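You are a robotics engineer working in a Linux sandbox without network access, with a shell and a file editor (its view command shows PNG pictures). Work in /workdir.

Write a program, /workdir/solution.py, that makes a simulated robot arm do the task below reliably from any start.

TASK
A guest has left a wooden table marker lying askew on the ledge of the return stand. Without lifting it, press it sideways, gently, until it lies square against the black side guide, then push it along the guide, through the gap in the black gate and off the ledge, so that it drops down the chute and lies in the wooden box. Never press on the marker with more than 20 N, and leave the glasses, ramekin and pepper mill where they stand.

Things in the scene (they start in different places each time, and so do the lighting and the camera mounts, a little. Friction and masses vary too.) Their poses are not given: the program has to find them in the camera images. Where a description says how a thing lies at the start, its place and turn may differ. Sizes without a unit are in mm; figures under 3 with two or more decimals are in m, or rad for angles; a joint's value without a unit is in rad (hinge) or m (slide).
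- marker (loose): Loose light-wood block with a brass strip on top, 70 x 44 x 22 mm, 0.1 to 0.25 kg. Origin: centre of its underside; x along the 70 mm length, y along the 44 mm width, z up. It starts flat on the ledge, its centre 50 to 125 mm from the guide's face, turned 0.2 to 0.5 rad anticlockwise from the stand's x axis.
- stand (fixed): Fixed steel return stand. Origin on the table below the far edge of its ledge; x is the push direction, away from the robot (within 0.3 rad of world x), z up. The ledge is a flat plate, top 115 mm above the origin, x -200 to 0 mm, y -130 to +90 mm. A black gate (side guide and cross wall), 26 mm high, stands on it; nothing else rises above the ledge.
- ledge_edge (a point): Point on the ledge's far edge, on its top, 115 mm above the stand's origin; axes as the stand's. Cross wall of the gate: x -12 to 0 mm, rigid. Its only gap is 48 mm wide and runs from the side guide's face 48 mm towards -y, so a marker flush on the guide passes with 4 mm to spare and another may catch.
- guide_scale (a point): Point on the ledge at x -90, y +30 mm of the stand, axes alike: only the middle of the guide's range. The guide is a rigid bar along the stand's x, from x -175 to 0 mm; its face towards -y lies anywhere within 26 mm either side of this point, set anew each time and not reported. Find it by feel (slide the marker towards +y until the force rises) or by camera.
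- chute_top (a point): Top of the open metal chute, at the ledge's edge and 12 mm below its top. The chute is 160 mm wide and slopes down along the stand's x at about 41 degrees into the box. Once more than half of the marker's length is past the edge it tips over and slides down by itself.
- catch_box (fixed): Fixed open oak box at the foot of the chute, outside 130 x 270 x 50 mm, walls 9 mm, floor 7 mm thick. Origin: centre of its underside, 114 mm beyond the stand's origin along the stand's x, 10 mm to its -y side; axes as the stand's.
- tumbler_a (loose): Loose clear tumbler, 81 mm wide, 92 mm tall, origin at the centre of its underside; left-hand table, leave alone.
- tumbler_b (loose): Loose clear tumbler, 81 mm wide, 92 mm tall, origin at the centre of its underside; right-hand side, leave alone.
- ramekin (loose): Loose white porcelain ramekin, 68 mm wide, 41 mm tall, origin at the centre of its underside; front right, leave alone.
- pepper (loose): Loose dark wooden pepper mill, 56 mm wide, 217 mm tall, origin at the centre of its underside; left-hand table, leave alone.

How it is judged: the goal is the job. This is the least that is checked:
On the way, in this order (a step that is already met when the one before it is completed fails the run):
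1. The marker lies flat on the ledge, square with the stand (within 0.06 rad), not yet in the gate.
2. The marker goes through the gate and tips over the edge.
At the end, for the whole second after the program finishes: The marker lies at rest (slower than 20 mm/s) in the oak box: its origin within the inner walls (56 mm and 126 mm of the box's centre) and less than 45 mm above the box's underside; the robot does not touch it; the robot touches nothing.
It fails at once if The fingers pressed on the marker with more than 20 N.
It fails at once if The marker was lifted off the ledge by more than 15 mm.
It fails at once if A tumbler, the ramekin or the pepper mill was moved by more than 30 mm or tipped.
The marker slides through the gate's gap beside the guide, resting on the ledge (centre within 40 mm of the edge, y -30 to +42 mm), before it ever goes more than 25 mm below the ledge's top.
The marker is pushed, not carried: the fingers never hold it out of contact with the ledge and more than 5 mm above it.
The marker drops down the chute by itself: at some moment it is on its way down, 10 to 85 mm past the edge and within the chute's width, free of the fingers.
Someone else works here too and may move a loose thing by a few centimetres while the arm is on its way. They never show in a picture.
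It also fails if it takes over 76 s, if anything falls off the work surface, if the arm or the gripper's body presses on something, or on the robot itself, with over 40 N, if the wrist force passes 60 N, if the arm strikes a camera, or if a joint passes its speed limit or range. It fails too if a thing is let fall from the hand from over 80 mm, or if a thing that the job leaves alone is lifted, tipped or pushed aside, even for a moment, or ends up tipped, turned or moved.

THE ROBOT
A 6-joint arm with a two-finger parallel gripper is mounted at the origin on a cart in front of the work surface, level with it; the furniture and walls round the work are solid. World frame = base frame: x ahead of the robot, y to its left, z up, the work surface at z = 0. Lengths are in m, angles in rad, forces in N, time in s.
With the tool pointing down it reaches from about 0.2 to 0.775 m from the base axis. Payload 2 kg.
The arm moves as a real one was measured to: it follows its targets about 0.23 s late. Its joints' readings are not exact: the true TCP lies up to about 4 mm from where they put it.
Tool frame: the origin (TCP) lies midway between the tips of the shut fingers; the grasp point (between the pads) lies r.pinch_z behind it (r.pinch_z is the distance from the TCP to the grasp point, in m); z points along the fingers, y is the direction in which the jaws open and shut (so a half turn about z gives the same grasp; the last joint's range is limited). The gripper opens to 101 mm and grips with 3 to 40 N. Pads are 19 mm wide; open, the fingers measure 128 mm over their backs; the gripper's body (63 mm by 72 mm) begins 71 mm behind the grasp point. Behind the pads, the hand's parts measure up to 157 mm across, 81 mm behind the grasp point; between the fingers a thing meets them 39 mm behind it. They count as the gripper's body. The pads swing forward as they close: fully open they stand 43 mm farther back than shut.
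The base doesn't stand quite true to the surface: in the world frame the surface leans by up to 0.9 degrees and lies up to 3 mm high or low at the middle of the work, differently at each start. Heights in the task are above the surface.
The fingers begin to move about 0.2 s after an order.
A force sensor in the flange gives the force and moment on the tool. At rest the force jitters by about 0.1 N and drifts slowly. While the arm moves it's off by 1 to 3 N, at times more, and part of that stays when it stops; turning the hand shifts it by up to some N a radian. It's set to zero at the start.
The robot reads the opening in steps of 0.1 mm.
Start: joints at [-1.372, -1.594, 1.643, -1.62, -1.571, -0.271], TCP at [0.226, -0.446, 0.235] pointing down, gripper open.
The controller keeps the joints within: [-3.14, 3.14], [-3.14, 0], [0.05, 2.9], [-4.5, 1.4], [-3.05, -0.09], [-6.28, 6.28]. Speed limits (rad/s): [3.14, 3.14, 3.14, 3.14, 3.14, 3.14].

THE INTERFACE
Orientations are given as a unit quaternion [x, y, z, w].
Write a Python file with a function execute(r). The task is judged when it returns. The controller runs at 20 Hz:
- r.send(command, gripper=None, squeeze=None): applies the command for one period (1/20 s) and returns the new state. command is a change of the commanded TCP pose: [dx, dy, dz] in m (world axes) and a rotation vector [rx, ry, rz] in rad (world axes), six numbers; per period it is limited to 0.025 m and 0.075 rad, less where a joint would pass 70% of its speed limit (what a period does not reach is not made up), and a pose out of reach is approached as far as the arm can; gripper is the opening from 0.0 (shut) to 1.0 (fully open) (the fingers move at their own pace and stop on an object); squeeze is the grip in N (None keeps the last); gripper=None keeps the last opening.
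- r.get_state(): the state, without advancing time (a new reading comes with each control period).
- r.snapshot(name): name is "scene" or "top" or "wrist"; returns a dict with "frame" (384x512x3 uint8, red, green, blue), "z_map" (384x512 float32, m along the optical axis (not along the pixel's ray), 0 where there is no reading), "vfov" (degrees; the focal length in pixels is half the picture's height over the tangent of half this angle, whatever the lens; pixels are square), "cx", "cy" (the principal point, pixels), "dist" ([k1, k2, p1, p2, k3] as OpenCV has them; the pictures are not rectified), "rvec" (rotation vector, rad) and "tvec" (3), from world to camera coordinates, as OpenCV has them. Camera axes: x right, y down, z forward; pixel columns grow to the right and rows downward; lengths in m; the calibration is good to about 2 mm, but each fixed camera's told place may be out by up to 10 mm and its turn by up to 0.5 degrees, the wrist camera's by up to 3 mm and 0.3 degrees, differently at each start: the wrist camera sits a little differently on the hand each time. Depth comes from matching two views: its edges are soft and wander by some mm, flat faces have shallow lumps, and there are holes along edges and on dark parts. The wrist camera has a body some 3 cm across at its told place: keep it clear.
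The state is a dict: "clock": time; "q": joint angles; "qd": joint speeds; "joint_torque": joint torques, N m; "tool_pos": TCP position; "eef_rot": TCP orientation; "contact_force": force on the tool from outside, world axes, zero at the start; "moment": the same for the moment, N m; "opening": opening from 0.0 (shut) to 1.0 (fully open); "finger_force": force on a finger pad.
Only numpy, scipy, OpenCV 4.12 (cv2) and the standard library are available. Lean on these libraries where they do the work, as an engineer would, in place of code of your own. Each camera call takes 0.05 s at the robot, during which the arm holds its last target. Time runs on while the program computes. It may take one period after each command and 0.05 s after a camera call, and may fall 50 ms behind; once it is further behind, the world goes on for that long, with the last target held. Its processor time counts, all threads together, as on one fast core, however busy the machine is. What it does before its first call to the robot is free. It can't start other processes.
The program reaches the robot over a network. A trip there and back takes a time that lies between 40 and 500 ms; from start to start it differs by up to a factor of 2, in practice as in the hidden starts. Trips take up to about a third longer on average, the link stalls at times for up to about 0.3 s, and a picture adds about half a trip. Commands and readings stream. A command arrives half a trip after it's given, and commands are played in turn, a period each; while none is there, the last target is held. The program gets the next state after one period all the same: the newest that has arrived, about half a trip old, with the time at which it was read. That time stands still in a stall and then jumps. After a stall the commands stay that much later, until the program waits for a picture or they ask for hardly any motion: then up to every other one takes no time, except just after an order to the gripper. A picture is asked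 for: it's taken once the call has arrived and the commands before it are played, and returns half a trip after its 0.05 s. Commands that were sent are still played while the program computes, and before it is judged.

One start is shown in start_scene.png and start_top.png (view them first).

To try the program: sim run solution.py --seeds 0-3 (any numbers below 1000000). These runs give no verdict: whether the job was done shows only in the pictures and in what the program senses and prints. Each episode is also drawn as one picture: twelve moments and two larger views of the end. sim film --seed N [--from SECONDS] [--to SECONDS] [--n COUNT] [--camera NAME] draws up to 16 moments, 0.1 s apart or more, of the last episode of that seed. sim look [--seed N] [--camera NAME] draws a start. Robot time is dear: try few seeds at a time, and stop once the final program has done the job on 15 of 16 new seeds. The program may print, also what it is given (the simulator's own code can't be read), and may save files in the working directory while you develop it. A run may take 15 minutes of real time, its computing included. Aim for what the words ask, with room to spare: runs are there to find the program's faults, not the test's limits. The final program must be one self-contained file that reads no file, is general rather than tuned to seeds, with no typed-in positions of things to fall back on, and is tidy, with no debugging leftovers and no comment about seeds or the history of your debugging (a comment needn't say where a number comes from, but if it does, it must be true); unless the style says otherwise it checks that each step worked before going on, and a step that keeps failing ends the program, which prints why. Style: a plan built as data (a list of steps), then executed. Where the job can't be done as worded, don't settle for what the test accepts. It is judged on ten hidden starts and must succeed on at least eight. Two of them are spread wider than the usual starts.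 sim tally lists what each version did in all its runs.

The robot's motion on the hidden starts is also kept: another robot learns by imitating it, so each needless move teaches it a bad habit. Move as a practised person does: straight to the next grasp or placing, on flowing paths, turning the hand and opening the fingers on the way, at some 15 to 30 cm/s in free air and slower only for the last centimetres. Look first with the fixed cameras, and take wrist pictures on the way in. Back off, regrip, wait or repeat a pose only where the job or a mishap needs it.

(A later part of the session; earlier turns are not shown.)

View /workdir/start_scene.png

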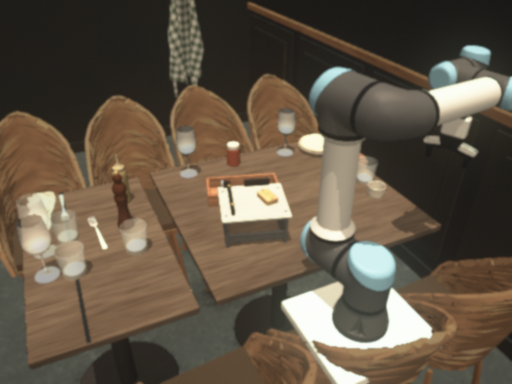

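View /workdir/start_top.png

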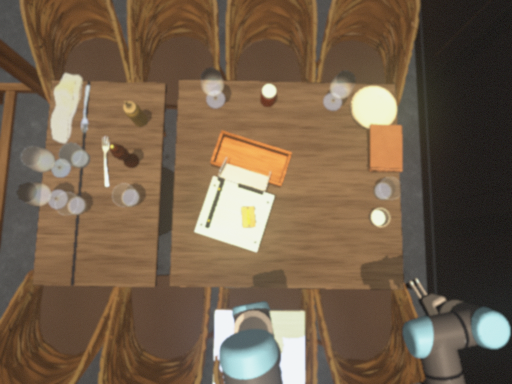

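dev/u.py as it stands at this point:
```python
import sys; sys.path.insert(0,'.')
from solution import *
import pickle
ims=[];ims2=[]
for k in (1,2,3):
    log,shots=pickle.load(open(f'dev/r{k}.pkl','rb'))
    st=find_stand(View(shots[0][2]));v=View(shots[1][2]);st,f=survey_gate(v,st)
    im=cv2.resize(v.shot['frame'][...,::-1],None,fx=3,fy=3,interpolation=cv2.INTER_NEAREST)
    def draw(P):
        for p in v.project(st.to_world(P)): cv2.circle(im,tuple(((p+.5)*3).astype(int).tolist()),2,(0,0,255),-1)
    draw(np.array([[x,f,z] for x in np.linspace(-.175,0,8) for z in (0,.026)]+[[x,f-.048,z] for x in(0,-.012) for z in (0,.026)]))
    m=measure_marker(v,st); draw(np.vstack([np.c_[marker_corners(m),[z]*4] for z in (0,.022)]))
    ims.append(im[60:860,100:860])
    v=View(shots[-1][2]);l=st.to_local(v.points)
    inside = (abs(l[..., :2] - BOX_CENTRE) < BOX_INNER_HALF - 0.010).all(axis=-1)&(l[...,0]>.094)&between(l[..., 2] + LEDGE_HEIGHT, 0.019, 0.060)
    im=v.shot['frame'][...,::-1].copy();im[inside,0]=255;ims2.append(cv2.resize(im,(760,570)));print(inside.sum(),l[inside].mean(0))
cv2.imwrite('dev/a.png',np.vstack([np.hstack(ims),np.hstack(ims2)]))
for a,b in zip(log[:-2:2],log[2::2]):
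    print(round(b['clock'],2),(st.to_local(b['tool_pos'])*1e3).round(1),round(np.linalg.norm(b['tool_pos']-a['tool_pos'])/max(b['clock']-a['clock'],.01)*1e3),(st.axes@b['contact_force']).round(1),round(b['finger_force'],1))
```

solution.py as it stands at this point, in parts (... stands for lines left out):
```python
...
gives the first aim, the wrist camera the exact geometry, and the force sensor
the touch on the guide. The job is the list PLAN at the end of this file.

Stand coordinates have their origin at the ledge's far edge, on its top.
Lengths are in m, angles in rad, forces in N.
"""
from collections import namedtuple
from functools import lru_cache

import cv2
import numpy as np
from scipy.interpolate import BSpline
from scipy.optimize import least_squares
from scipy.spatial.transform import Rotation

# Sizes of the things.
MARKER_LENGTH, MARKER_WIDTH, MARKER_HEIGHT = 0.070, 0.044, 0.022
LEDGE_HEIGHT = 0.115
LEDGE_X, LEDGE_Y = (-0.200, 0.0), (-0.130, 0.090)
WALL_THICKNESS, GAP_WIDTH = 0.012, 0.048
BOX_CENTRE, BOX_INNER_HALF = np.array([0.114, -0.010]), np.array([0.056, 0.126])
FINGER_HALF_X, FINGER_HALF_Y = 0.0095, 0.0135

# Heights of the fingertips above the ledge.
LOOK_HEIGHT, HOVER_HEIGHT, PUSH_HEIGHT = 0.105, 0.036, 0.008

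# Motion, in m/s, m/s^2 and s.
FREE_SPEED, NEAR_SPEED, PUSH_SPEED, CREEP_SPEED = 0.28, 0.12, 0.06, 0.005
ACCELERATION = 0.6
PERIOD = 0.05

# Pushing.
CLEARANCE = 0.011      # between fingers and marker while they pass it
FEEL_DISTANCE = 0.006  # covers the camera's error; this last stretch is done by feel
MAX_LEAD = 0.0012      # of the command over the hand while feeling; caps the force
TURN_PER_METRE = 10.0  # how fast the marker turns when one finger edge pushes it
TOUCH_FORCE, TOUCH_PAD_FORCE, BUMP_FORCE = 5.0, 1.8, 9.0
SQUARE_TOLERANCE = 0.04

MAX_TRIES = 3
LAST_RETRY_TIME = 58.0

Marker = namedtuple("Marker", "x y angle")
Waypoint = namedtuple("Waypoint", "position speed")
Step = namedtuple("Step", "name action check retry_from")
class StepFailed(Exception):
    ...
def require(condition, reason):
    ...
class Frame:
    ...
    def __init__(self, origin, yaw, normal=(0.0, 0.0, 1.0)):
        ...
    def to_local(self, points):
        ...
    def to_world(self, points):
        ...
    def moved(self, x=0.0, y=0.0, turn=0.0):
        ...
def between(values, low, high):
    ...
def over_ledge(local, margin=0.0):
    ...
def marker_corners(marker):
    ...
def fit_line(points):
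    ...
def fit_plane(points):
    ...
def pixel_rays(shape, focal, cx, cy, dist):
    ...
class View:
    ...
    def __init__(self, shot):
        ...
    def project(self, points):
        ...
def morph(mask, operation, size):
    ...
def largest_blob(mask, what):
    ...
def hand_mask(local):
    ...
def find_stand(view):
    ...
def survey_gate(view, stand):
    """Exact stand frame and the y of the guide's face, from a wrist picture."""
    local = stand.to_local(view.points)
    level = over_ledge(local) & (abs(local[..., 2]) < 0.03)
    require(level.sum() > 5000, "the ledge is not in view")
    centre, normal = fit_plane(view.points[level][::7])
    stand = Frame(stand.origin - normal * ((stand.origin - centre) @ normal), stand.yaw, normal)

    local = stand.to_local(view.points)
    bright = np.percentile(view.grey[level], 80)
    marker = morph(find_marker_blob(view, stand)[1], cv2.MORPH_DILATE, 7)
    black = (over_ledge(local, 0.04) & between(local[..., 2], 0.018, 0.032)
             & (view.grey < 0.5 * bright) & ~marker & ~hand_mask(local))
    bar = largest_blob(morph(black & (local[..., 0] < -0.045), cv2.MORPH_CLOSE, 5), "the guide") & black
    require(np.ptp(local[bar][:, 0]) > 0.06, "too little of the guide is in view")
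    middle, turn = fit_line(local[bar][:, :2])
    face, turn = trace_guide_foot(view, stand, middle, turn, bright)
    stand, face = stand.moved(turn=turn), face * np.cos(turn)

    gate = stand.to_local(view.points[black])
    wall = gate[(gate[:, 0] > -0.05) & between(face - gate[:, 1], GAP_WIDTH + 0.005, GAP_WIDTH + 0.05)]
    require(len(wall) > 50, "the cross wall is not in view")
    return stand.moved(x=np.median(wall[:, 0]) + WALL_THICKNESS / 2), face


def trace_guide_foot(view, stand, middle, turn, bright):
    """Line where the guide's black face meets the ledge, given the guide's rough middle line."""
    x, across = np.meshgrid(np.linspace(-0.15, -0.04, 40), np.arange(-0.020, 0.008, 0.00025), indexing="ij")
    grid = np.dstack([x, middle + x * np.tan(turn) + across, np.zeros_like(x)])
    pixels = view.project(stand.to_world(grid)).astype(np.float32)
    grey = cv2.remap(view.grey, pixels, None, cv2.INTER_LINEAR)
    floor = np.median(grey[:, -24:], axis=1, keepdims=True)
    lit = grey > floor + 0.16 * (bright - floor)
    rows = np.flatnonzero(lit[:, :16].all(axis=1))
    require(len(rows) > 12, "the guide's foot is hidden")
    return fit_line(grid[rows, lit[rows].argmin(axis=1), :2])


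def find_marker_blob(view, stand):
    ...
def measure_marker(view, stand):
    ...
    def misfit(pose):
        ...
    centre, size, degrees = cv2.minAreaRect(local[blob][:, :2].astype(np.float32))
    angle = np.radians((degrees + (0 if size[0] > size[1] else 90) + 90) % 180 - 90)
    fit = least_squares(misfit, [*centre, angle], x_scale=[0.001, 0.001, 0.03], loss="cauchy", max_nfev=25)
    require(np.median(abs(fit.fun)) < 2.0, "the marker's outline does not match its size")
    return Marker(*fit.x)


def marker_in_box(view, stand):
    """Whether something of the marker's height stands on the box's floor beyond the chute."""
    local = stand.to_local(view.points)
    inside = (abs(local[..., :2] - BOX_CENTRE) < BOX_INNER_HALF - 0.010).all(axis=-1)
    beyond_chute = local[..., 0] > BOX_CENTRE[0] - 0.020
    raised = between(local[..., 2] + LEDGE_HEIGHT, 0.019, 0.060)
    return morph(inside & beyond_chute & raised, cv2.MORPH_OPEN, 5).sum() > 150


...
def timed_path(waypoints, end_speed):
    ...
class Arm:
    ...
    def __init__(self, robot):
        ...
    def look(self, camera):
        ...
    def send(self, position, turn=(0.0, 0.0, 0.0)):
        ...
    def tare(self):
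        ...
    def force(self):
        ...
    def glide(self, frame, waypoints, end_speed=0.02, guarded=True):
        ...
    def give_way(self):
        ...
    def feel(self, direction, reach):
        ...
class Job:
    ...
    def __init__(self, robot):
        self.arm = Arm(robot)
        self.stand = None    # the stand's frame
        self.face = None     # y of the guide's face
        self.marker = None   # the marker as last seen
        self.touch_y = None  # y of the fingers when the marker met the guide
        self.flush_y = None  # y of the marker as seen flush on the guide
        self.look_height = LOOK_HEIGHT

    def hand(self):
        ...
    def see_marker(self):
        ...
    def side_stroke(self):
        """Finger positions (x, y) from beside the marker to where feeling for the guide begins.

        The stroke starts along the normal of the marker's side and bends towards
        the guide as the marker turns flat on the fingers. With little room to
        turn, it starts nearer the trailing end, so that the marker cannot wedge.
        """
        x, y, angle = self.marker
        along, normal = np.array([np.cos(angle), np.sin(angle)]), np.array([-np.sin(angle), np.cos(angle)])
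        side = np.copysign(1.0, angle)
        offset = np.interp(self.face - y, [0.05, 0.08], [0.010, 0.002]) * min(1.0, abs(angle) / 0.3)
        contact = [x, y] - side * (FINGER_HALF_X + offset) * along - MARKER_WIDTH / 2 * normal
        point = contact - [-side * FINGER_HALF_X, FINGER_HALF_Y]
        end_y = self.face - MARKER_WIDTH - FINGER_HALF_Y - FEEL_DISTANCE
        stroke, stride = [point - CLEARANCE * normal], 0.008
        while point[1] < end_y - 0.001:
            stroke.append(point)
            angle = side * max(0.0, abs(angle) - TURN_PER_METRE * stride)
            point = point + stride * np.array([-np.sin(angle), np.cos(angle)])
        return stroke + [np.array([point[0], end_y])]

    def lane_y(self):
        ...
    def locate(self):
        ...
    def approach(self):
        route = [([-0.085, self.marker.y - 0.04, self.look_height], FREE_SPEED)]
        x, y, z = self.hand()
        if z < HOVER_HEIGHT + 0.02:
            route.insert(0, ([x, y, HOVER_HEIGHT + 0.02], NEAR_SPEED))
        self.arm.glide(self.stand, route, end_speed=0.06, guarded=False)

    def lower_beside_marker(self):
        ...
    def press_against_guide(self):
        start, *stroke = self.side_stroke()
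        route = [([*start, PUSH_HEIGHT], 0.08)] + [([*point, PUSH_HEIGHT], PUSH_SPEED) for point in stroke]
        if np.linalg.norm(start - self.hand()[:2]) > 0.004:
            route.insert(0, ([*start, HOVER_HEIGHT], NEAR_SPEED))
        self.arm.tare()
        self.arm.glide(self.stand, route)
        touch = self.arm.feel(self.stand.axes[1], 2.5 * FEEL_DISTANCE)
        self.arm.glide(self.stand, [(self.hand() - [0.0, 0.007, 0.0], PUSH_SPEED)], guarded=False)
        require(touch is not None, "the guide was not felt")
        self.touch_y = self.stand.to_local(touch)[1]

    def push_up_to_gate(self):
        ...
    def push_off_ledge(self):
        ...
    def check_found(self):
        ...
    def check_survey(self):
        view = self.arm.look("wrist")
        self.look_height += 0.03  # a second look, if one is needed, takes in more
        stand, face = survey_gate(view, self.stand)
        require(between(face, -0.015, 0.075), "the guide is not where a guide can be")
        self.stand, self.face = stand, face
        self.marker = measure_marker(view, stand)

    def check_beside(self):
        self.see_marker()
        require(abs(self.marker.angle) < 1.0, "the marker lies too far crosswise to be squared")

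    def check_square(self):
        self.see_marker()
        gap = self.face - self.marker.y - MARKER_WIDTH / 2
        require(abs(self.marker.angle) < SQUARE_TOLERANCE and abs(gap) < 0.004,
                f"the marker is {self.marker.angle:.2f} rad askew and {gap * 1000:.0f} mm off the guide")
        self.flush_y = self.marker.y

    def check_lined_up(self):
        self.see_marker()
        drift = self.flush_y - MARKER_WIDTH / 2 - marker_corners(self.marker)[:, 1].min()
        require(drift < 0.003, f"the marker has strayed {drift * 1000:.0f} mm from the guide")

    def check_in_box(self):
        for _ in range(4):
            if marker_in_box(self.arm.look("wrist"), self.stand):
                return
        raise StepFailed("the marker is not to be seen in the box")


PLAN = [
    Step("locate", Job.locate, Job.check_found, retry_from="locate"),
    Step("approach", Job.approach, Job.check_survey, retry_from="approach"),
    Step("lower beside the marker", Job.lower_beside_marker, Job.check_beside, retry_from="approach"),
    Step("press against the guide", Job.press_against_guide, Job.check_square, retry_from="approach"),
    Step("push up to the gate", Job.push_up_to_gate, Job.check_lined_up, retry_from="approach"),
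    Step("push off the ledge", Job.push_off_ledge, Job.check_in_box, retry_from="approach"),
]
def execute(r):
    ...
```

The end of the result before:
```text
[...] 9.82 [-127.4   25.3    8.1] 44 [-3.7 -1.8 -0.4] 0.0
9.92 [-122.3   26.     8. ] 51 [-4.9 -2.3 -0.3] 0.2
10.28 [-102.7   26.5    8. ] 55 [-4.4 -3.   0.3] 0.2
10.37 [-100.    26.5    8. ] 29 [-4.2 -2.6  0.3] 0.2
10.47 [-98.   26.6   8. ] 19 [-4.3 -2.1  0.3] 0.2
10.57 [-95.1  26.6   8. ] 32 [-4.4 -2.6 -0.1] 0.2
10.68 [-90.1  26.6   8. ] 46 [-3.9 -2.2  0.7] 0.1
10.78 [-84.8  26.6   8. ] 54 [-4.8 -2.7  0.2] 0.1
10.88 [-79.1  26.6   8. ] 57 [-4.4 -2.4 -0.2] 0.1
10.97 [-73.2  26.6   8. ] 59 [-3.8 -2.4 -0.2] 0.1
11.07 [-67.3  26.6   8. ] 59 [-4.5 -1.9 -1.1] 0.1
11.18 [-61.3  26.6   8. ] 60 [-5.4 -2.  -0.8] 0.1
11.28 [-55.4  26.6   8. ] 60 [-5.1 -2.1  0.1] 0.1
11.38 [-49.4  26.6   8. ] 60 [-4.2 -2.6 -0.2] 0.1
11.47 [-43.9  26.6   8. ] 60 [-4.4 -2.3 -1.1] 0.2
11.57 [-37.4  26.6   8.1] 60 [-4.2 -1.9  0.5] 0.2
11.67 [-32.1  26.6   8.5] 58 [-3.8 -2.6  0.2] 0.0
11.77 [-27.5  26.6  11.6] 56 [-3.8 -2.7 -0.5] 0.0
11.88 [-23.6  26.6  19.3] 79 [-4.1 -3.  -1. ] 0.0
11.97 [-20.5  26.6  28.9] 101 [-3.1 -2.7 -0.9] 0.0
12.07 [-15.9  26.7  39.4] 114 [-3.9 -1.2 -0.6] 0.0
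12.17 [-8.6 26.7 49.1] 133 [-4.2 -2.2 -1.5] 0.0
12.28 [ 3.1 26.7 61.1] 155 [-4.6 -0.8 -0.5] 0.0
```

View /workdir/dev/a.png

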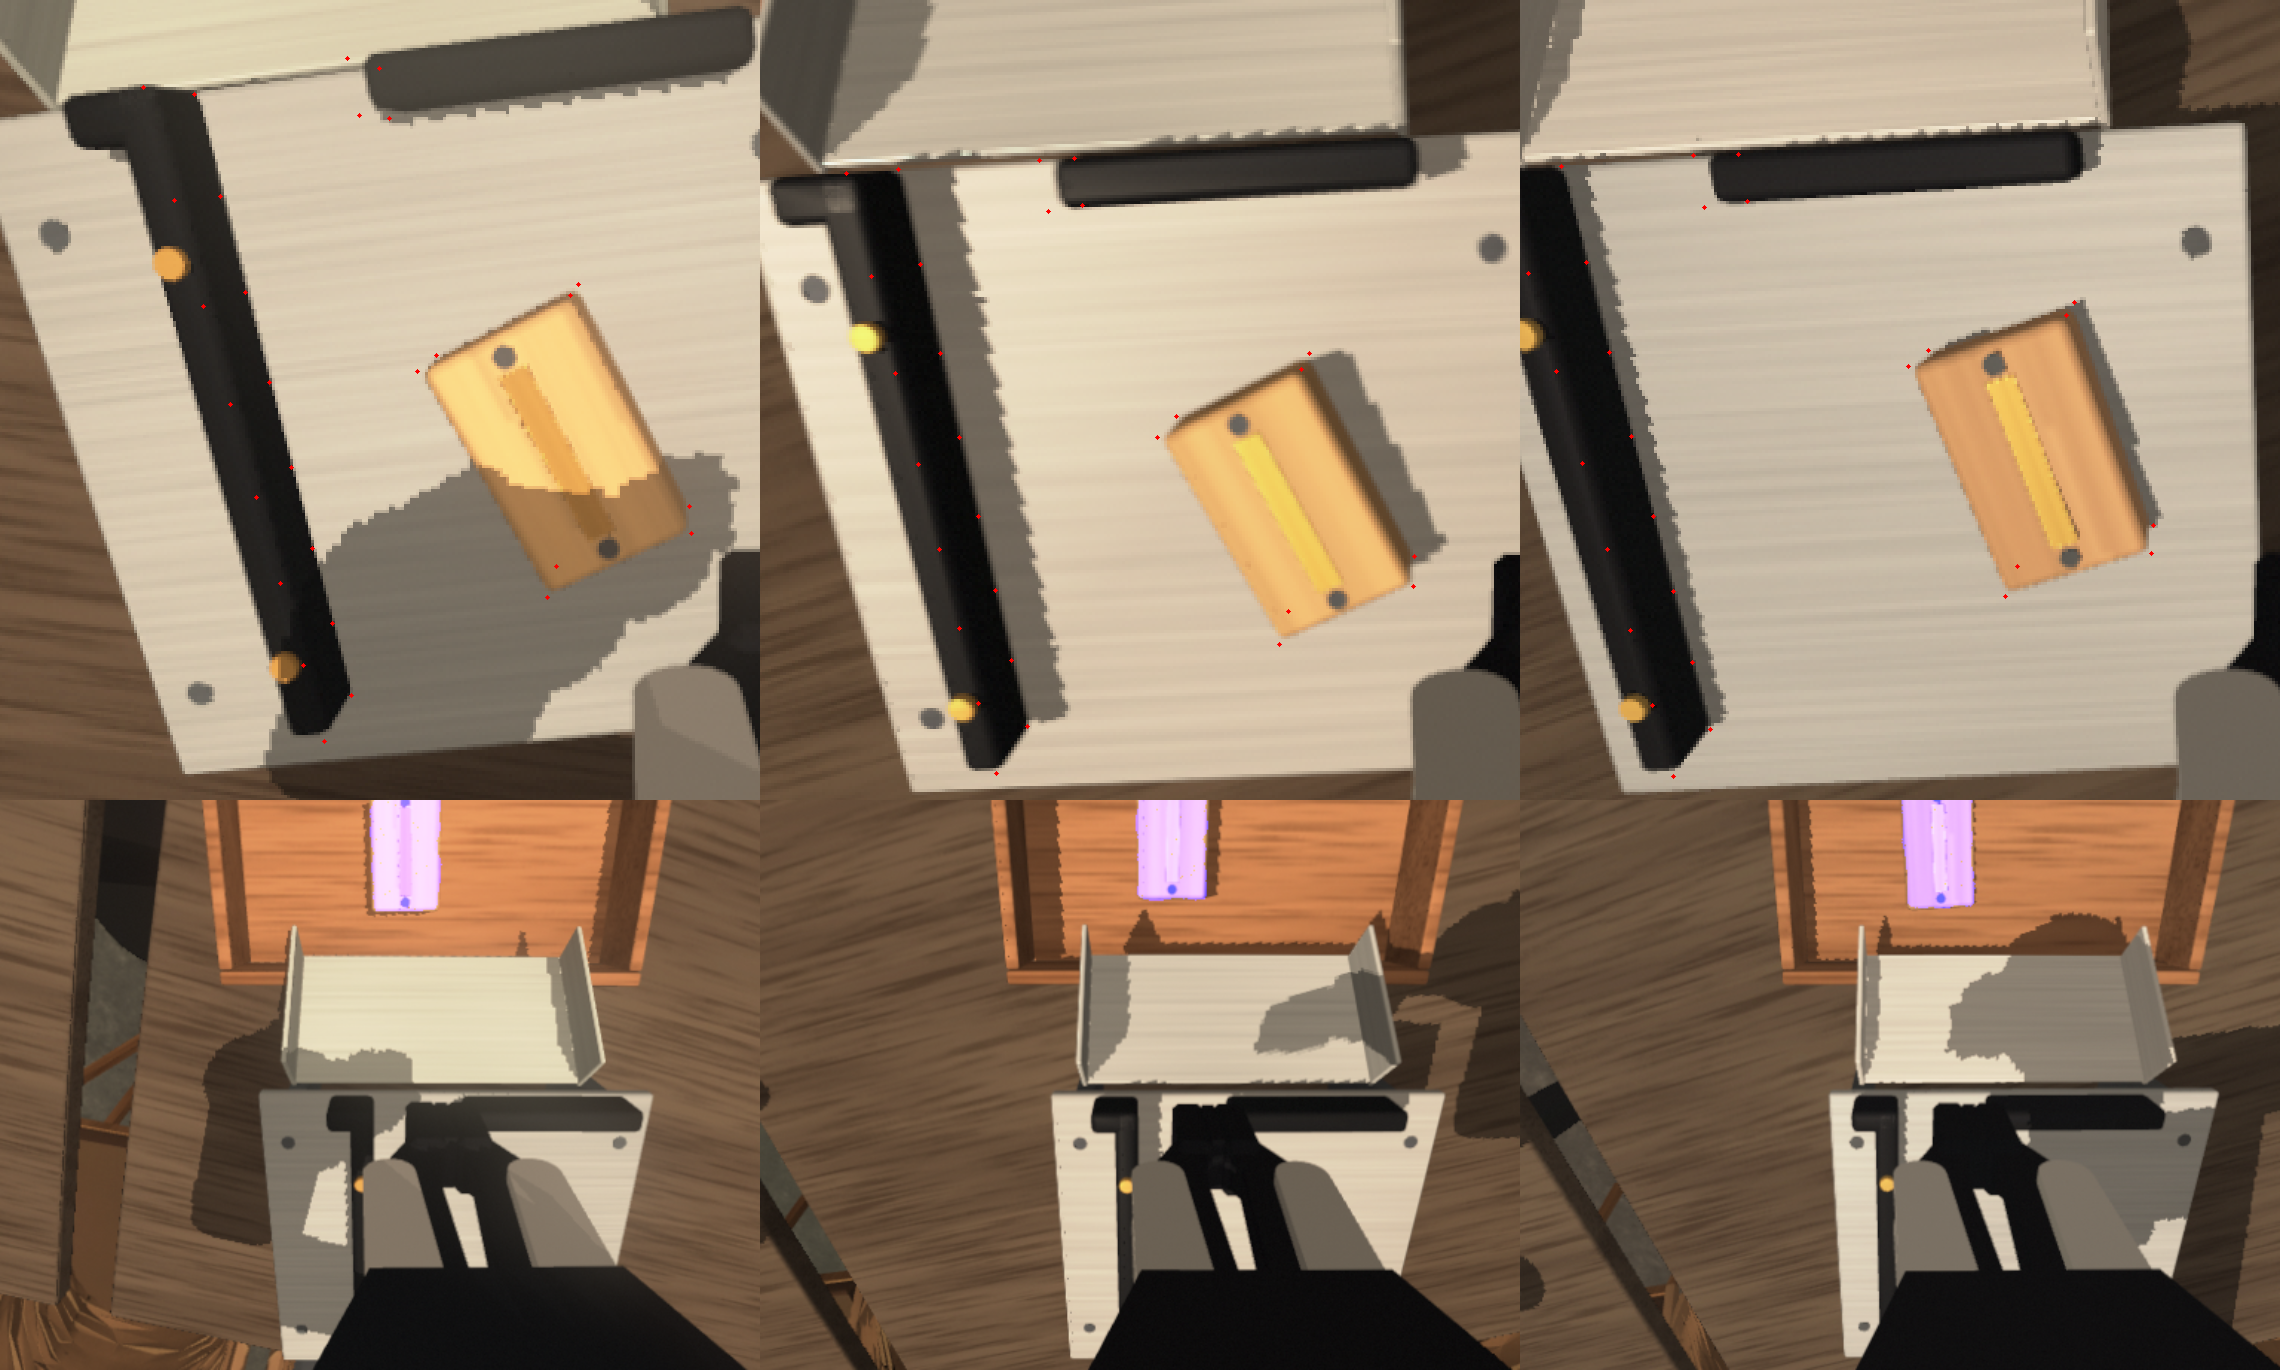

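```bash
cd /workdir; python3 - <<'E'
s=open('solution.py').read()
def rep(a,b):
    global s
    assert s.count(a)==1,a
    s=s.replace(a,b)
rep('''WALL_THICKNESS, GAP_WIDTH = 0.012, 0.048
''','''WALL_THICKNESS, GAP_WIDTH = 0.012, 0.048
GUIDE_FOOT_INSET = 0.0015  # the guide's foot is seen this far behind its face
''')
rep('''    bright = np.percentile(view.grey[level], 80)
''','')
rep('''    black = (over_ledge(local, 0.04) & between(local[..., 2], 0.018, 0.032)
             & (view.grey < 0.5 * bright) & ~marker & ~hand_mask(local))
    bar = largest_blob(morph(black & (local[..., 0] < -0.045), cv2.MORPH_CLOSE, 5), "the guide") & black
''','''    tops = over_ledge(local, 0.04) & between(local[..., 2], 0.018, 0.032) & ~marker & ~hand_mask(local)
    bar = largest_blob(morph(tops & (local[..., 0] < -0.045), cv2.MORPH_CLOSE, 5), "the guide") & tops
''')
rep('''    face, turn = trace_guide_foot(view, stand, middle, turn, bright)
    stand, face = stand.moved(turn=turn), face * np.cos(turn)
''','''    foot, turn = trace_guide_foot(view, stand, middle, turn, np.percentile(view.grey[level], 80))
    stand, face = stand.moved(turn=turn), foot * np.cos(turn) - GUIDE_FOOT_INSET
''')
rep("view.points[black]","view.points[tops]")
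rep("floor = np.median(grey[:, -24:], axis=1, keepdims=True)\n    lit = grey > floor + 0.16 * (bright - floor)","black = np.median(grey[:, -24:], axis=1, keepdims=True)\n    lit = grey > black + 0.16 * (bright - black)")
rep('''FINGER_HALF_X
        self.arm.tare()
''','''FINGER_HALF_X
''')
rep("FEEL_DISTANCE = 0.006","FEEL_DISTANCE = 0.005")
rep("MAX_LEAD = 0.0012","MAX_LEAD = 0.0014")
rep("2.5 * FEEL_DISTANCE","3 * FEEL_DISTANCE")
rep('''to be squared")
''','''to be squared")
        require(marker_corners(self.marker)[:, 0].max() < -WALL_THICKNESS / 2, "the marker is stuck in the gate")
''')
open('solution.py','w').write(s)
E
cat solution.py dev/rec.py dev/tail.py > dev/x.py; sim run dev/x.py --seeds 4-11 | grep -v -e drawn -e in_box
```

```text
seed 4: ran (12.72 s)
  peaks (forces smoothed over 0.04 s; joint_speed as a share of its limit): {'wrist_N': 6.27, 'joint_speed': 0.2}
  printed:
    0.0 check_found m -107.0 -50.6 0.000 
    2.1 check_survey m -96.0 -51.6 0.304 face 0.023962376360601046 stand [ 0.65  -0.077  0.118] -0.253
    2.8 check_beside m -96.6 -52.1 0.302 pad 0.0 F 3.3
    7.2 check_square m -90.8 2.5 0.009 pad 3.2 F 7.2 gap -0.5 touch_err 0.7 xoff 5.2
    9.0 check_lined_up m -64.3 3.8 -0.005 pad 0.4 F 5.2
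    Done: the marker lies in the box.
    saved 5
seed 5: ran (13.19 s)
  peaks (forces smoothed over 0.04 s; joint_speed as a share of its limit): {'wrist_N': 7.11, 'joint_speed': 0.2}
  printed:
    0.0 check_found m -106.2 -51.4 0.000 
    2.1 check_survey m -97.1 -53.3 0.447 face 0.019662666795251377 stand [ 0.59  -0.028  0.112] -0.130
    3.0 check_beside m -97.6 -53.5 0.440 pad 0.0 F 3.2
    7.3 check_square m -95.1 -2.5 -0.004 pad 3.7 F 7.5 gap 0.1 touch_err 0.3 xoff 3.6
    9.3 check_lined_up m -63.8 -2.0 -0.002 pad 0.2 F 2.7
    Done: the marker lies in the box.
    saved 4
seed 6: ran (13.49 s)
  peaks (forces smoothed over 0.04 s; joint_speed as a share of its limit): {'wrist_N': 6.33, 'joint_speed': 0.2}
  printed:
    0.0 check_found m -117.4 -47.9 0.000 
    2.2 check_survey m -108.7 -52.2 0.426 face 0.033054805880479717 stand [0.582 0.022 0.122] -0.077
    3.2 check_beside m -109.2 -53.0 0.424 pad 0.0 F 3.7
    7.6 check_square m -106.6 11.3 0.004 pad 3.3 F 8.2 gap -0.2 touch_err 1.0 xoff 1.8
    9.7 check_lined_up m -65.6 12.3 -0.000 pad 0.4 F 3.2
    Done: the marker lies in the box.
    saved 7
seed 7: ran (13.62 s)
  peaks (forces smoothed over 0.04 s; joint_speed as a share of its limit): {'wrist_N': 7.39, 'joint_speed': 0.21}
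  printed:
    0.0 check_found m -111.0 -59.9 0.000 
    2.5 check_survey m -101.7 -61.5 0.364 face 0.04759139216909188 stand [0.584 0.123 0.12 ] -0.168
    3.4 check_beside m -102.2 -61.7 0.367 pad 0.0 F 2.8
    7.6 check_square m -99.7 26.1 0.009 pad 3.7 F 7.6 gap -0.5 touch_err -0.5 xoff 1.1
    9.7 check_lined_up m -65.8 27.2 0.003 pad 0.1 F 4.0
    Done: the marker lies in the box.
    saved 6
seed 8: ran (13.02 s)
  peaks (forces smoothed over 0.04 s; joint_speed as a share of its limit): {'wrist_N': 6.39, 'joint_speed': 0.2}
  printed:
    0.0 check_found m -115.4 -67.2 0.000 
    2.2 check_survey m -104.2 -57.7 0.319 face 0.03135150498774201 stand [0.614 0.095 0.115] 0.172
    3.4 check_beside m -105.1 -58.3 0.315 pad 0.0 F 6.0
    7.1 check_square m -102.3 9.0 -0.005 pad 3.3 F 6.6 gap 0.3 touch_err -1.4 xoff 1.1
    9.1 check_lined_up m -66.4 9.5 -0.001 pad 0.2 F 2.2
    Done: the marker lies in the box.
    saved 10
seed 9: ran (13.62 s, 0.06 s of it while the program computed)
  peaks (forces smoothed over 0.04 s; joint_speed as a share of its limit): {'wrist_N': 7.11, 'joint_speed': 0.2}
  printed:
    0.0 check_found m -120.5 -52.5 0.000 
    2.2 check_survey m -110.0 -52.0 0.448 face 0.05126686826115203 stand [0.567 0.026 0.116] 0.165
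    3.0 check_beside m -110.8 -53.8 0.428 pad 0.0 F 4.3
    7.6 check_square m -108.3 28.4 -0.003 pad 3.7 F 7.2 gap 0.9 touch_err 0.1 xoff 1.7
    9.7 check_lined_up m -65.5 28.8 0.000 pad 0.4 F 2.4
    Done: the marker lies in the box.
    saved 11
seed 10: ran (11.71 s)
  peaks (forces smoothed over 0.04 s; joint_speed as a share of its limit): {'wrist_N': 7.89, 'joint_speed': 0.18}
  printed:
    0.0 check_found m -98.5 -52.1 0.000 
    1.7 check_survey m -92.8 -58.1 0.475 face 0.006453248143898648 stand [ 0.574 -0.154  0.113] -0.210
    2.6 check_beside m -93.4 -58.7 0.481 pad 0.0 F 2.6
    5.9 check_square m -93.4 -16.5 -0.007 pad 3.9 F 8.8 gap 1.0 touch_err -3.3 xoff 3.6
    7.9 check_lined_up m -67.7 -16.4 0.001 pad 0.4 F 2.6
    Done: the marker lies in the box.
    saved 8
seed 11: ran (12.47 s)
  peaks (forces smoothed over 0.04 s; joint_speed as a share of its limit): {'wrist_N': 7.64, 'joint_speed': 0.23}
  printed:
    0.0 check_found m -101.9 -64.9 0.000 
    2.1 check_survey m -90.5 -57.3 0.413 face 0.059882026796893216 stand [0.535 0.048 0.111] -0.279
    2.9 check_beside m -90.3 -59.2 0.421 pad 0.0 F 2.8
    6.9 check_square m -88.6 34.6 -0.010 pad 3.6 F 7.8 gap 3.3 touch_err -2.5 xoff 0.8
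    8.7 check_lined_up m -68.0 34.8 -0.011 pad 0.2 F 2.5
    Done: the marker lies in the box.
    saved 9
8 run
```

```bash
cd /workdir; cat > dev/u.py <<'E'
import sys; sys.path.insert(0,'.')
from solution import *
import pickle
ims=[]
for k in range(1,12):
    log,shots=pickle.load(open(f'dev/r{k}.pkl','rb'))
    st=find_stand(View(shots[0][2]));v=View(shots[1][2]);st,f=survey_gate(v,st)
    m1=measure_marker(v,st);v2=View(shots[2][2]);m2=measure_marker(v2,st)
    cam=lambda s:-Rotation.from_rotvec(s['rvec']).as_matrix().T@s['tvec']
    lag=st.to_local(cam(shots[1][2]))[:2]-[.08,.025]-st.to_local(log[shots[1][1]-1]['cmd'])[:2]
    m3=measure_marker(View(shots[3][2]),st)
    out=f'{k} lag {(lag*1e3).round()} dm {((np.array(m2)-m1)*1e3).round(1)} gap {(f-m3.y-.022)*1e3:.1f} ang {m3.angle:.3f}'
    try:
        s2,f2=survey_gate(v2,st);m3=measure_marker(View(shots[3][2]),s2)
        out+=f' | hover: gap {(f2-m3.y-.022)*1e3:.1f} ang {m3.angle:.3f} dz {st.to_local(s2.to_world([-.1,0,0]))[2]*1e3:.1f}'
    except StepFailed as e: out+=str(e)
    print(out)
    if k in (8,9,11): ims.append(np.hstack([s[2]['frame'][...,::-1] for s in shots[1:5]]))
cv2.imwrite('dev/a.png',np.vstack(ims))
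E
python3 dev/u.py
```

View /workdir/dev/a.png

```text
1 lag [-23. -31.] dm [-0.8 -0.6  1.9] gap 0.6 ang 0.002 | hover: gap 0.3 ang 0.001 dz -0.2
2 lag [-12. -31.] dm [-1.1 -1.3  0.2] gap 0.9 ang 0.001 | hover: gap -0.2 ang 0.003 dz 0.0
3 lag [-11. -32.] dm [-0.5 -0.4 -2.8] gap -0.0 ang 0.006 | hover: gap -0.3 ang 0.006 dz -0.4
4 lag [-13. -24.] dm [-0.5 -0.2 -6.8] gap 0.1 ang -0.004 | hover: gap 0.1 ang -0.002 dz -0.0
5 lag [-16. -33.] dm [-0.6 -0.5 -1.6] gap -0.5 ang 0.009 | hover: gap -0.4 ang 0.003 dz -0.4
6 lag [ -9. -29.] dm [-0.5 -0.3  2.4] gap -0.5 ang 0.009 | hover: gap -0.5 ang 0.009 dz -0.2
7 lag [-17. -29.] dm [-0.5 -0.8 -1.9] gap -0.2 ang 0.004 | hover: gap -0.2 ang 0.003 dz -0.3
8 lag [-19. -29.] dm [-0.6 -0.5  6.6] gap 1.0 ang -0.007 | hover: gap 0.6 ang -0.005 dz 0.3
9 lag [ -2. -36.] dm [ 0.2 -1.8  8.2] gap 3.3 ang -0.010 | hover: gap 0.0 ang -0.003 dz 0.3
10 lag [-15. -19.] dm [-0.9 -0.6 -4.4] gap 0.3 ang -0.005 | hover: gap -0.1 ang -0.001 dz 0.0
11 lag [-22. -31.] dm [ -0.8  -1.8 -19.5] gap 0.9 ang -0.003 | hover: gap 0.0 ang 0.002 dz 0.1
```

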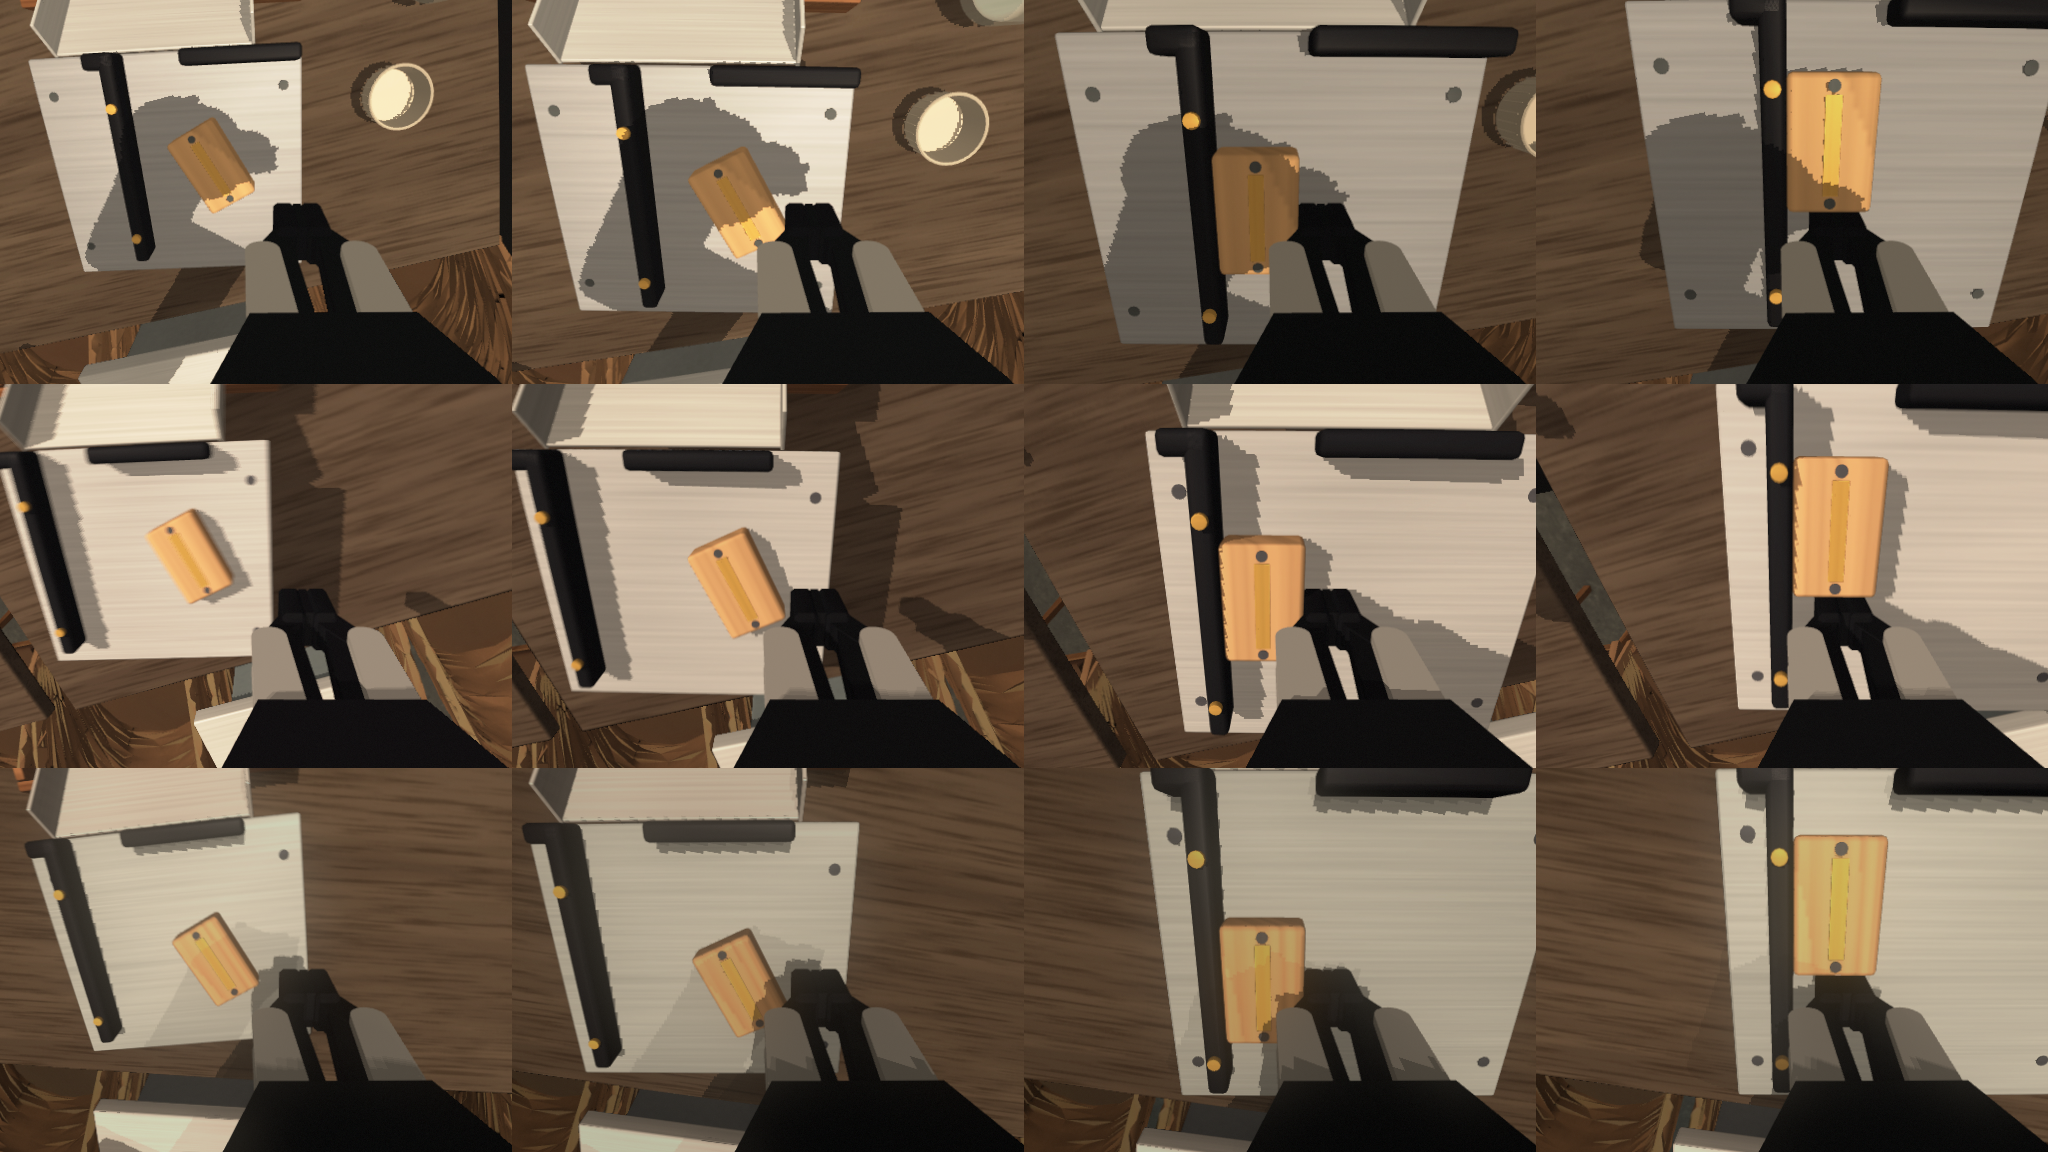

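```bash
cd /workdir; python3 - <<'E'
s=open('solution.py').read()
def rep(a,b):
    global s
    assert s.count(a)==1,a
    s=s.replace(a,b)
rep("from functools","from contextlib import suppress\nfrom functools")
rep("0.105, 0.036","0.12, 0.036")
rep("cv2.remap(view.grey, pixels, None, cv2.INTER_LINEAR)","cv2.remap(view.grey, pixels, None, cv2.INTER_LINEAR, borderValue=np.nan)")
rep("[-0.085, self.marker.y - 0.04, self.look_height]","[-0.085, max(self.marker.y - 0.04, -0.085), self.look_height]")
rep("route, end_speed=0.06, guarded=False","route, guarded=False")
rep('''    def check_beside(self):
        self.see_marker()
''','''    def check_beside(self):
        view = self.arm.look("wrist")
        with suppress(StepFailed):  # this closer picture is the better one, if the gate is still in it
            stand, face = survey_gate(view, self.stand)
            if abs(face - self.face) < 0.005 and abs(stand.yaw - self.stand.yaw) < 0.03:
                self.stand, self.face = stand, face
        self.marker = measure_marker(view, self.stand)
''')
open('solution.py','w').write(s)
E
cat > dev/stress.py <<'E'

def pre(job,dist,ang,dx=0.0):
    """dev only: shove the marker to `dist` from the guide, turned by `ang`"""
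    job.locate();job.approach();job.check_survey();job.look_height=LOOK_HEIGHT
    a=job.arm; m=job.marker; st=job.stand
    n=np.array([-np.sin(m.angle),np.cos(m.angle)]);c=np.array(m[:2])
    fr=lambda t:Frame(st.origin,st.yaw+t,st.normal)
    def g(t,p,z,v): f=fr(t); a.glide(f,[(f.to_local(st.to_world([*p,z])),v)],guarded=False)
    if dx:
        u=np.array([n[1],-n[0]])
        g(m.angle,c-.056*u,.04,.15);g(m.angle,c-.056*u,.008,.06);g(m.angle,c+(dx-.0445)*u,.008,.04);g(m.angle,c+(dx-.05)*u,.04,.06);c=c+dx*u
    g(m.angle,c-.047*n,.04,.15);g(m.angle,c-.047*n,.008,.06)
    L=(job.face-dist-c[1])/n[1]
    g(m.angle,c+(L-.0355)*n,.008,.04);g(m.angle,c+(L-.042)*n,.02,.05)
    job.marker=Marker(*(c+L*n),0)
_e2=_execute
def _execute(r):
    global Job
    J=Job; job=J(r); pre(job,DIST,.5,DX); Job=lambda r:job
    cs=PLAN[1].check
    def chk(j):
        cs(j); j.marker=j.marker._replace(x=j.marker.x+FAKE[0],y=j.marker.y+FAKE[1])
    PLAN[1]=PLAN[1]._replace(check=chk)
    del PLAN[0]
    _e2(r)
E
(cat solution.py dev/rec.py dev/tail.py dev/stress.py; echo "DIST=.044;DX=0;FAKE=(0,0)") > dev/x.py; sim run dev/x.py --seeds 3,10 | grep -v -e drawn -e in_box
(cat solution.py dev/rec.py dev/tail.py dev/stress.py; echo "DIST=.05;DX=.04;FAKE=(-.02,.025)") > dev/x.py; sim run dev/x.py --seeds 5,11 | grep -v -e drawn -e in_box
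```

```text
seed 3: ran (17.12 s)
  peaks (forces smoothed over 0.04 s; joint_speed as a share of its limit): {'wrist_N': 6.67, 'joint_speed': 0.26}
  printed:
    6.2 check_survey m -116.5 -11.8 0.494 face 0.033272266294180716 stand [ 0.581 -0.11   0.114] 0.041
    7.1 check_beside m -116.1 -11.5 0.478 pad 0.0 F 2.0
    11.0 check_square m -113.4 12.4 0.001 pad 3.4 F 7.3 gap -0.3 touch_err 0.1 xoff 9.1
    13.2 check_lined_up m -65.2 13.2 -0.002 pad 0.3 F 3.0
    Done: the marker lies in the box.
    saved 13
seed 10: ran (15.47 s)
  peaks (forces smoothed over 0.04 s; joint_speed as a share of its limit): {'wrist_N': 6.57, 'joint_speed': 0.25}
  printed:
    5.5 check_survey m -104.5 -37.5 0.475 face 0.004870579105065179 stand [ 0.573 -0.154  0.113] -0.214
    6.7 check_beside m -104.6 -37.4 0.474 pad 0.0 F 2.7
    9.6 check_square m -102.4 -16.9 -0.003 pad 3.4 F 7.8 gap 0.3 touch_err -2.7 xoff 7.5
    11.6 check_lined_up m -67.8 -16.5 -0.001 pad 0.3 F 2.0
    Done: the marker lies in the box.
    saved 12
2 run
seed 5: ran (19.59 s)
  peaks (forces smoothed over 0.04 s; joint_speed as a share of its limit): {'wrist_N': 6.48, 'joint_speed': 0.21}
  printed:
    8.8 check_survey m -61.4 -34.3 0.444 face 0.018459567162253214 stand [ 0.59  -0.028  0.112] -0.137
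    9.9 check_beside m -61.7 -34.5 0.443 pad 0.0 F 3.3
    14.3 check_square m -59.2 -2.7 0.005 pad 3.3 F 7.7 gap -0.7 touch_err 1.1 xoff 8.4
    15.6 check_lined_up m -58.6 -2.4 0.001 pad 0.0 F 2.3
    Done: the marker lies in the box.
    saved 14
seed 11: ran (20.5 s)
  peaks (forces smoothed over 0.04 s; joint_speed as a share of its limit): {'wrist_N': 7.48, 'joint_speed': 0.23}
  printed:
    10.0 check_survey m -80.5 4.2 0.431 face 0.05472518767169432 stand [0.535 0.048 0.111] -0.293
    10.9 check_beside m -79.7 5.1 0.428 pad 0.0 F 2.2
    15.2 check_square m -77.4 33.9 0.001 pad 3.7 F 7.8 gap -0.5 touch_err 1.3 xoff 8.6
    16.8 check_lined_up m -68.0 34.4 0.001 pad 0.2 F 2.9
    Done: the marker lies in the box.
    saved 15
2 run
```

```bash
cd /workdir; python3 - <<'E'
s=open('solution.py').read()
def rep(a,b):
    global s
    assert s.count(a)==1,a
    s=s.replace(a,b)
rep("        self.flush_y = None  # y of the marker as seen flush on the guide\n","")
rep("        self.flush_y = self.marker.y\n","")
rep("abs(gap) < 0.004","abs(gap) < FLUSH_TOLERANCE")
rep("SQUARE_TOLERANCE = 0.04","SQUARE_TOLERANCE, FLUSH_TOLERANCE = 0.04, 0.003")
rep('''        drift = self.flush_y - MARKER_WIDTH / 2 - marker_corners(self.marker)[:, 1].min()
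        require(drift < 0.003,''','''        drift = self.face - MARKER_WIDTH - marker_corners(self.marker)[:, 1].min()
        require(drift < FLUSH_TOLERANCE,''')
rep('''def marker_in_box(view, stand):
    """Whether something of the marker's height stands on the box's floor beyond the chute."""''','''def find_marker_in_box(view, stand):
    """Near end (x, y) of what lies on the box's floor beyond the chute, or None."""''')
rep('''    return morph(inside & beyond_chute & raised, cv2.MORPH_OPEN, 5).sum() > 150
''','''    points = local[morph(inside & beyond_chute & raised, cv2.MORPH_OPEN, 5)]
    if len(points) < 150:
        return None
    return np.array([np.percentile(points[:, 0], 5), np.median(points[:, 1])])
''')
rep('''        for _ in range(4):
            if marker_in_box(self.arm.look("wrist"), self.stand):
                return
        raise StepFailed("the marker is not to be seen in the box")''','''        before = None
        for _ in range(6):
            now = find_marker_in_box(self.arm.look("wrist"), self.stand)
            if now is not None and before is not None and np.linalg.norm(now - before) < 0.004:
                return
            before = now
        raise StepFailed("the marker is not seen at rest in the box")''')
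open('solution.py','w').write(s)
E
cat > dev/fail.py <<'E'

_n={'a':0,'b':0}
_p=PLAN[3].action
def p3(job):
    global BUMP_FORCE
    _n['a']+=1
    if _n['a']==1:
        f=Arm.force
        Arm.force=lambda s: np.array([0,-10.,0]) if s.state['finger_force']>.1 else f(s)
        try:_p(job)
        finally: Arm.force=f
    else:_p(job)
PLAN[3]=PLAN[3]._replace(action=p3)
_c=PLAN[4].check
def c4(job):
    _c(job);_n['b']+=1;require(_n['b']>1,'forced')
PLAN[4]=PLAN[4]._replace(check=c4)
E
cat solution.py dev/rec.py dev/tail.py dev/fail.py > dev/x.py; sim run dev/x.py --seeds 12
```

```text
seed 12: ran (25.42 s)
  peaks (forces smoothed over 0.04 s; joint_speed as a share of its limit): {'wrist_N': 6.25, 'joint_speed': 0.2}
  printed:
    0.0 check_found m -119.0 -61.6 0.000 
    2.1 check_survey m -106.8 -69.5 0.334 face 0.009908406401891213 stand [ 0.577 -0.033  0.12 ] -0.199
    2.9 check_beside m -107.3 -70.1 0.335 pad 0.0 F 1.5
    Step 'press against the guide' failed: the fingers met unexpected resistance.
    5.2 check_survey m -108.1 -61.1 0.270 face 0.010069344023923486 stand [ 0.577 -0.033  0.12 ] -0.195
    6.3 check_beside m -108.0 -61.5 0.267 pad 0.0 F 2.7
    9.9 check_square m -105.2 -12.2 0.001 pad 3.3 F 5.6 gap 0.3 touch_err -0.7 xoff 2.9
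    12.0 check_lined_up m -64.3 -11.5 -0.005 pad 0.2 F 2.2
    Step 'push up to the gate' failed: forced.
    13.3 check_survey m -50.7 -10.8 -0.013 face 0.011465089845330132 stand [ 0.575 -0.033  0.12 ] -0.183
    14.6 check_beside m -51.3 -10.2 -0.031 pad 0.0 F 3.3
    16.6 check_square m -51.9 -10.3 -0.032 pad 3.0 F 7.1 gap 2.6 touch_err -3.3 xoff -0.9
    17.9 check_lined_up m -51.1 -10.1 -0.034 pad 0.0 F 2.9
    Step 'push up to the gate' failed: the marker has strayed 4 mm from the guide.
    19.3 check_survey m -50.8 -10.6 -0.004 face 0.01113472138980831 stand [ 0.575 -0.033  0.12 ] -0.185
    20.8 check_beside m -50.9 -9.9 -0.035 pad 0.0 F 2.8
    22.7 check_square m -51.6 -10.1 -0.036 pad 2.9 F 5.9 gap 2.8 touch_err -3.5 xoff -1.0
    23.9 check_lined_up m -50.8 -9.9 -0.037 pad 0.0 F 2.8
    Step 'push up to the gate' failed: the marker has strayed 4 mm from the guide.
    Giving up: no tries or no time left.
    saved 16
seed 12 drawn, picture: /workdir/pics/film_23_12.png
1 run
```

```bash
cd /workdir; python3 - <<'E'
s=open('solution.py').read()
def rep(a,b):
    global s
    assert s.count(a)==1,a
    s=s.replace(a,b)
rep('''    marker = morph(find_marker_blob(view, stand)[1], cv2.MORPH_DILATE, 7)
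''','''    hidden = morph(find_marker_blob(view, stand)[1], cv2.MORPH_DILATE, 13) | hand_mask(local)
''')
rep("& ~marker & ~hand_mask(local)","& ~hidden")
rep('''    foot, turn = trace_guide_foot(view, stand, middle, turn, np.percentile(view.grey[level], 80))
''','''    foot, turn = trace_guide_foot(view, stand, hidden, middle, turn, np.percentile(view.grey[level], 80))
''')
rep("def trace_guide_foot(view, stand, middle, turn, bright):","def trace_guide_foot(view, stand, hidden, middle, turn, bright):")
rep("np.linspace(-0.15, -0.04, 40)","np.linspace(-0.165, -0.025, 60)")
rep("cv2.remap(view.grey, pixels, None, cv2.INTER_LINEAR, borderValue=np.nan)","cv2.remap(np.where(hidden, np.nan, view.grey), pixels, None, cv2.INTER_LINEAR, borderValue=np.nan)")
rep("rows = np.flatnonzero(lit[:, :16].all(axis=1))","rows = np.flatnonzero(lit[:, :16].all(axis=1) & np.isfinite(grey).all(axis=1))")
rep("len(rows) > 12","len(rows) > 15")
rep("abs(stand.yaw - self.stand.yaw) < 0.03","abs(stand.yaw - self.stand.yaw) < 0.02")
open('solution.py','w').write(s)
E
cat > dev/u2.py <<'E'
import sys; sys.path.insert(0,'.')
from solution import *
import pickle
for k in range(1,17):
    log,shots=pickle.load(open(f'dev/r{k}.pkl','rb'))
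    st=find_stand(View(shots[0][2]));st,f=survey_gate(View(shots[1][2]),st);o=[]
    for s in shots[2:]:
        try: s2,f2=survey_gate(View(s[2]),st);o.append(f'{(st.to_local(s2.to_world([-.09,f2,0]))[1]-f)*1e3:.1f}/{s2.yaw-st.yaw:.3f}')
        except StepFailed as e:o.append('-')
    print(k,round(f,4),round(st.yaw,3),*o)
E
python3 dev/u2.py
```

```text
1 0.0179 0.271 -0.2/-0.001 -1.0/-0.003 - -
2 0.0384 -0.249 -1.1/-0.002 -1.7/-0.002 - -
3 0.0518 -0.293 -0.1/-0.000 -0.8/-0.000 - -
4 0.0197 -0.13 -0.0/-0.002 -0.9/-0.006 - -
5 0.0241 -0.252 0.1/0.003 -0.2/0.001 - -
6 0.0476 -0.167 0.1/-0.001 -0.2/0.001 - -
7 0.033 -0.078 0.0/0.000 -0.5/0.000 - -
8 0.0065 -0.21 -0.5/-0.003 -1.4/-0.003 - -
9 0.0599 -0.28 -3.3/-0.006 -3.9/-0.006 - -
10 0.0313 0.171 -0.4/-0.003 -1.1/-0.005 - -
11 0.0514 0.166 -0.9/-0.005 -1.6/-0.005 - -
12 0.006 -0.212 -0.9/-0.002 -0.5/-0.001 -1.1/-0.001 - -
13 0.0347 0.047 -0.9/-0.003 -0.6/0.000 - - -
14 0.0189 -0.134 -0.2/-0.002 -0.0/-0.000 -0.1/0.001 - -
15 0.0589 -0.283 -3.3/-0.011 -3.1/-0.005 -3.2/-0.004 - -
16 0.0098 -0.199 -0.0/0.002 -0.2/0.003 -0.2/0.004 -1.1/0.001 - -0.4/0.002 -0.4/0.002 -0.6/0.005 - -0.3/0.004 -0.3/0.003 -0.6/0.004 -
```

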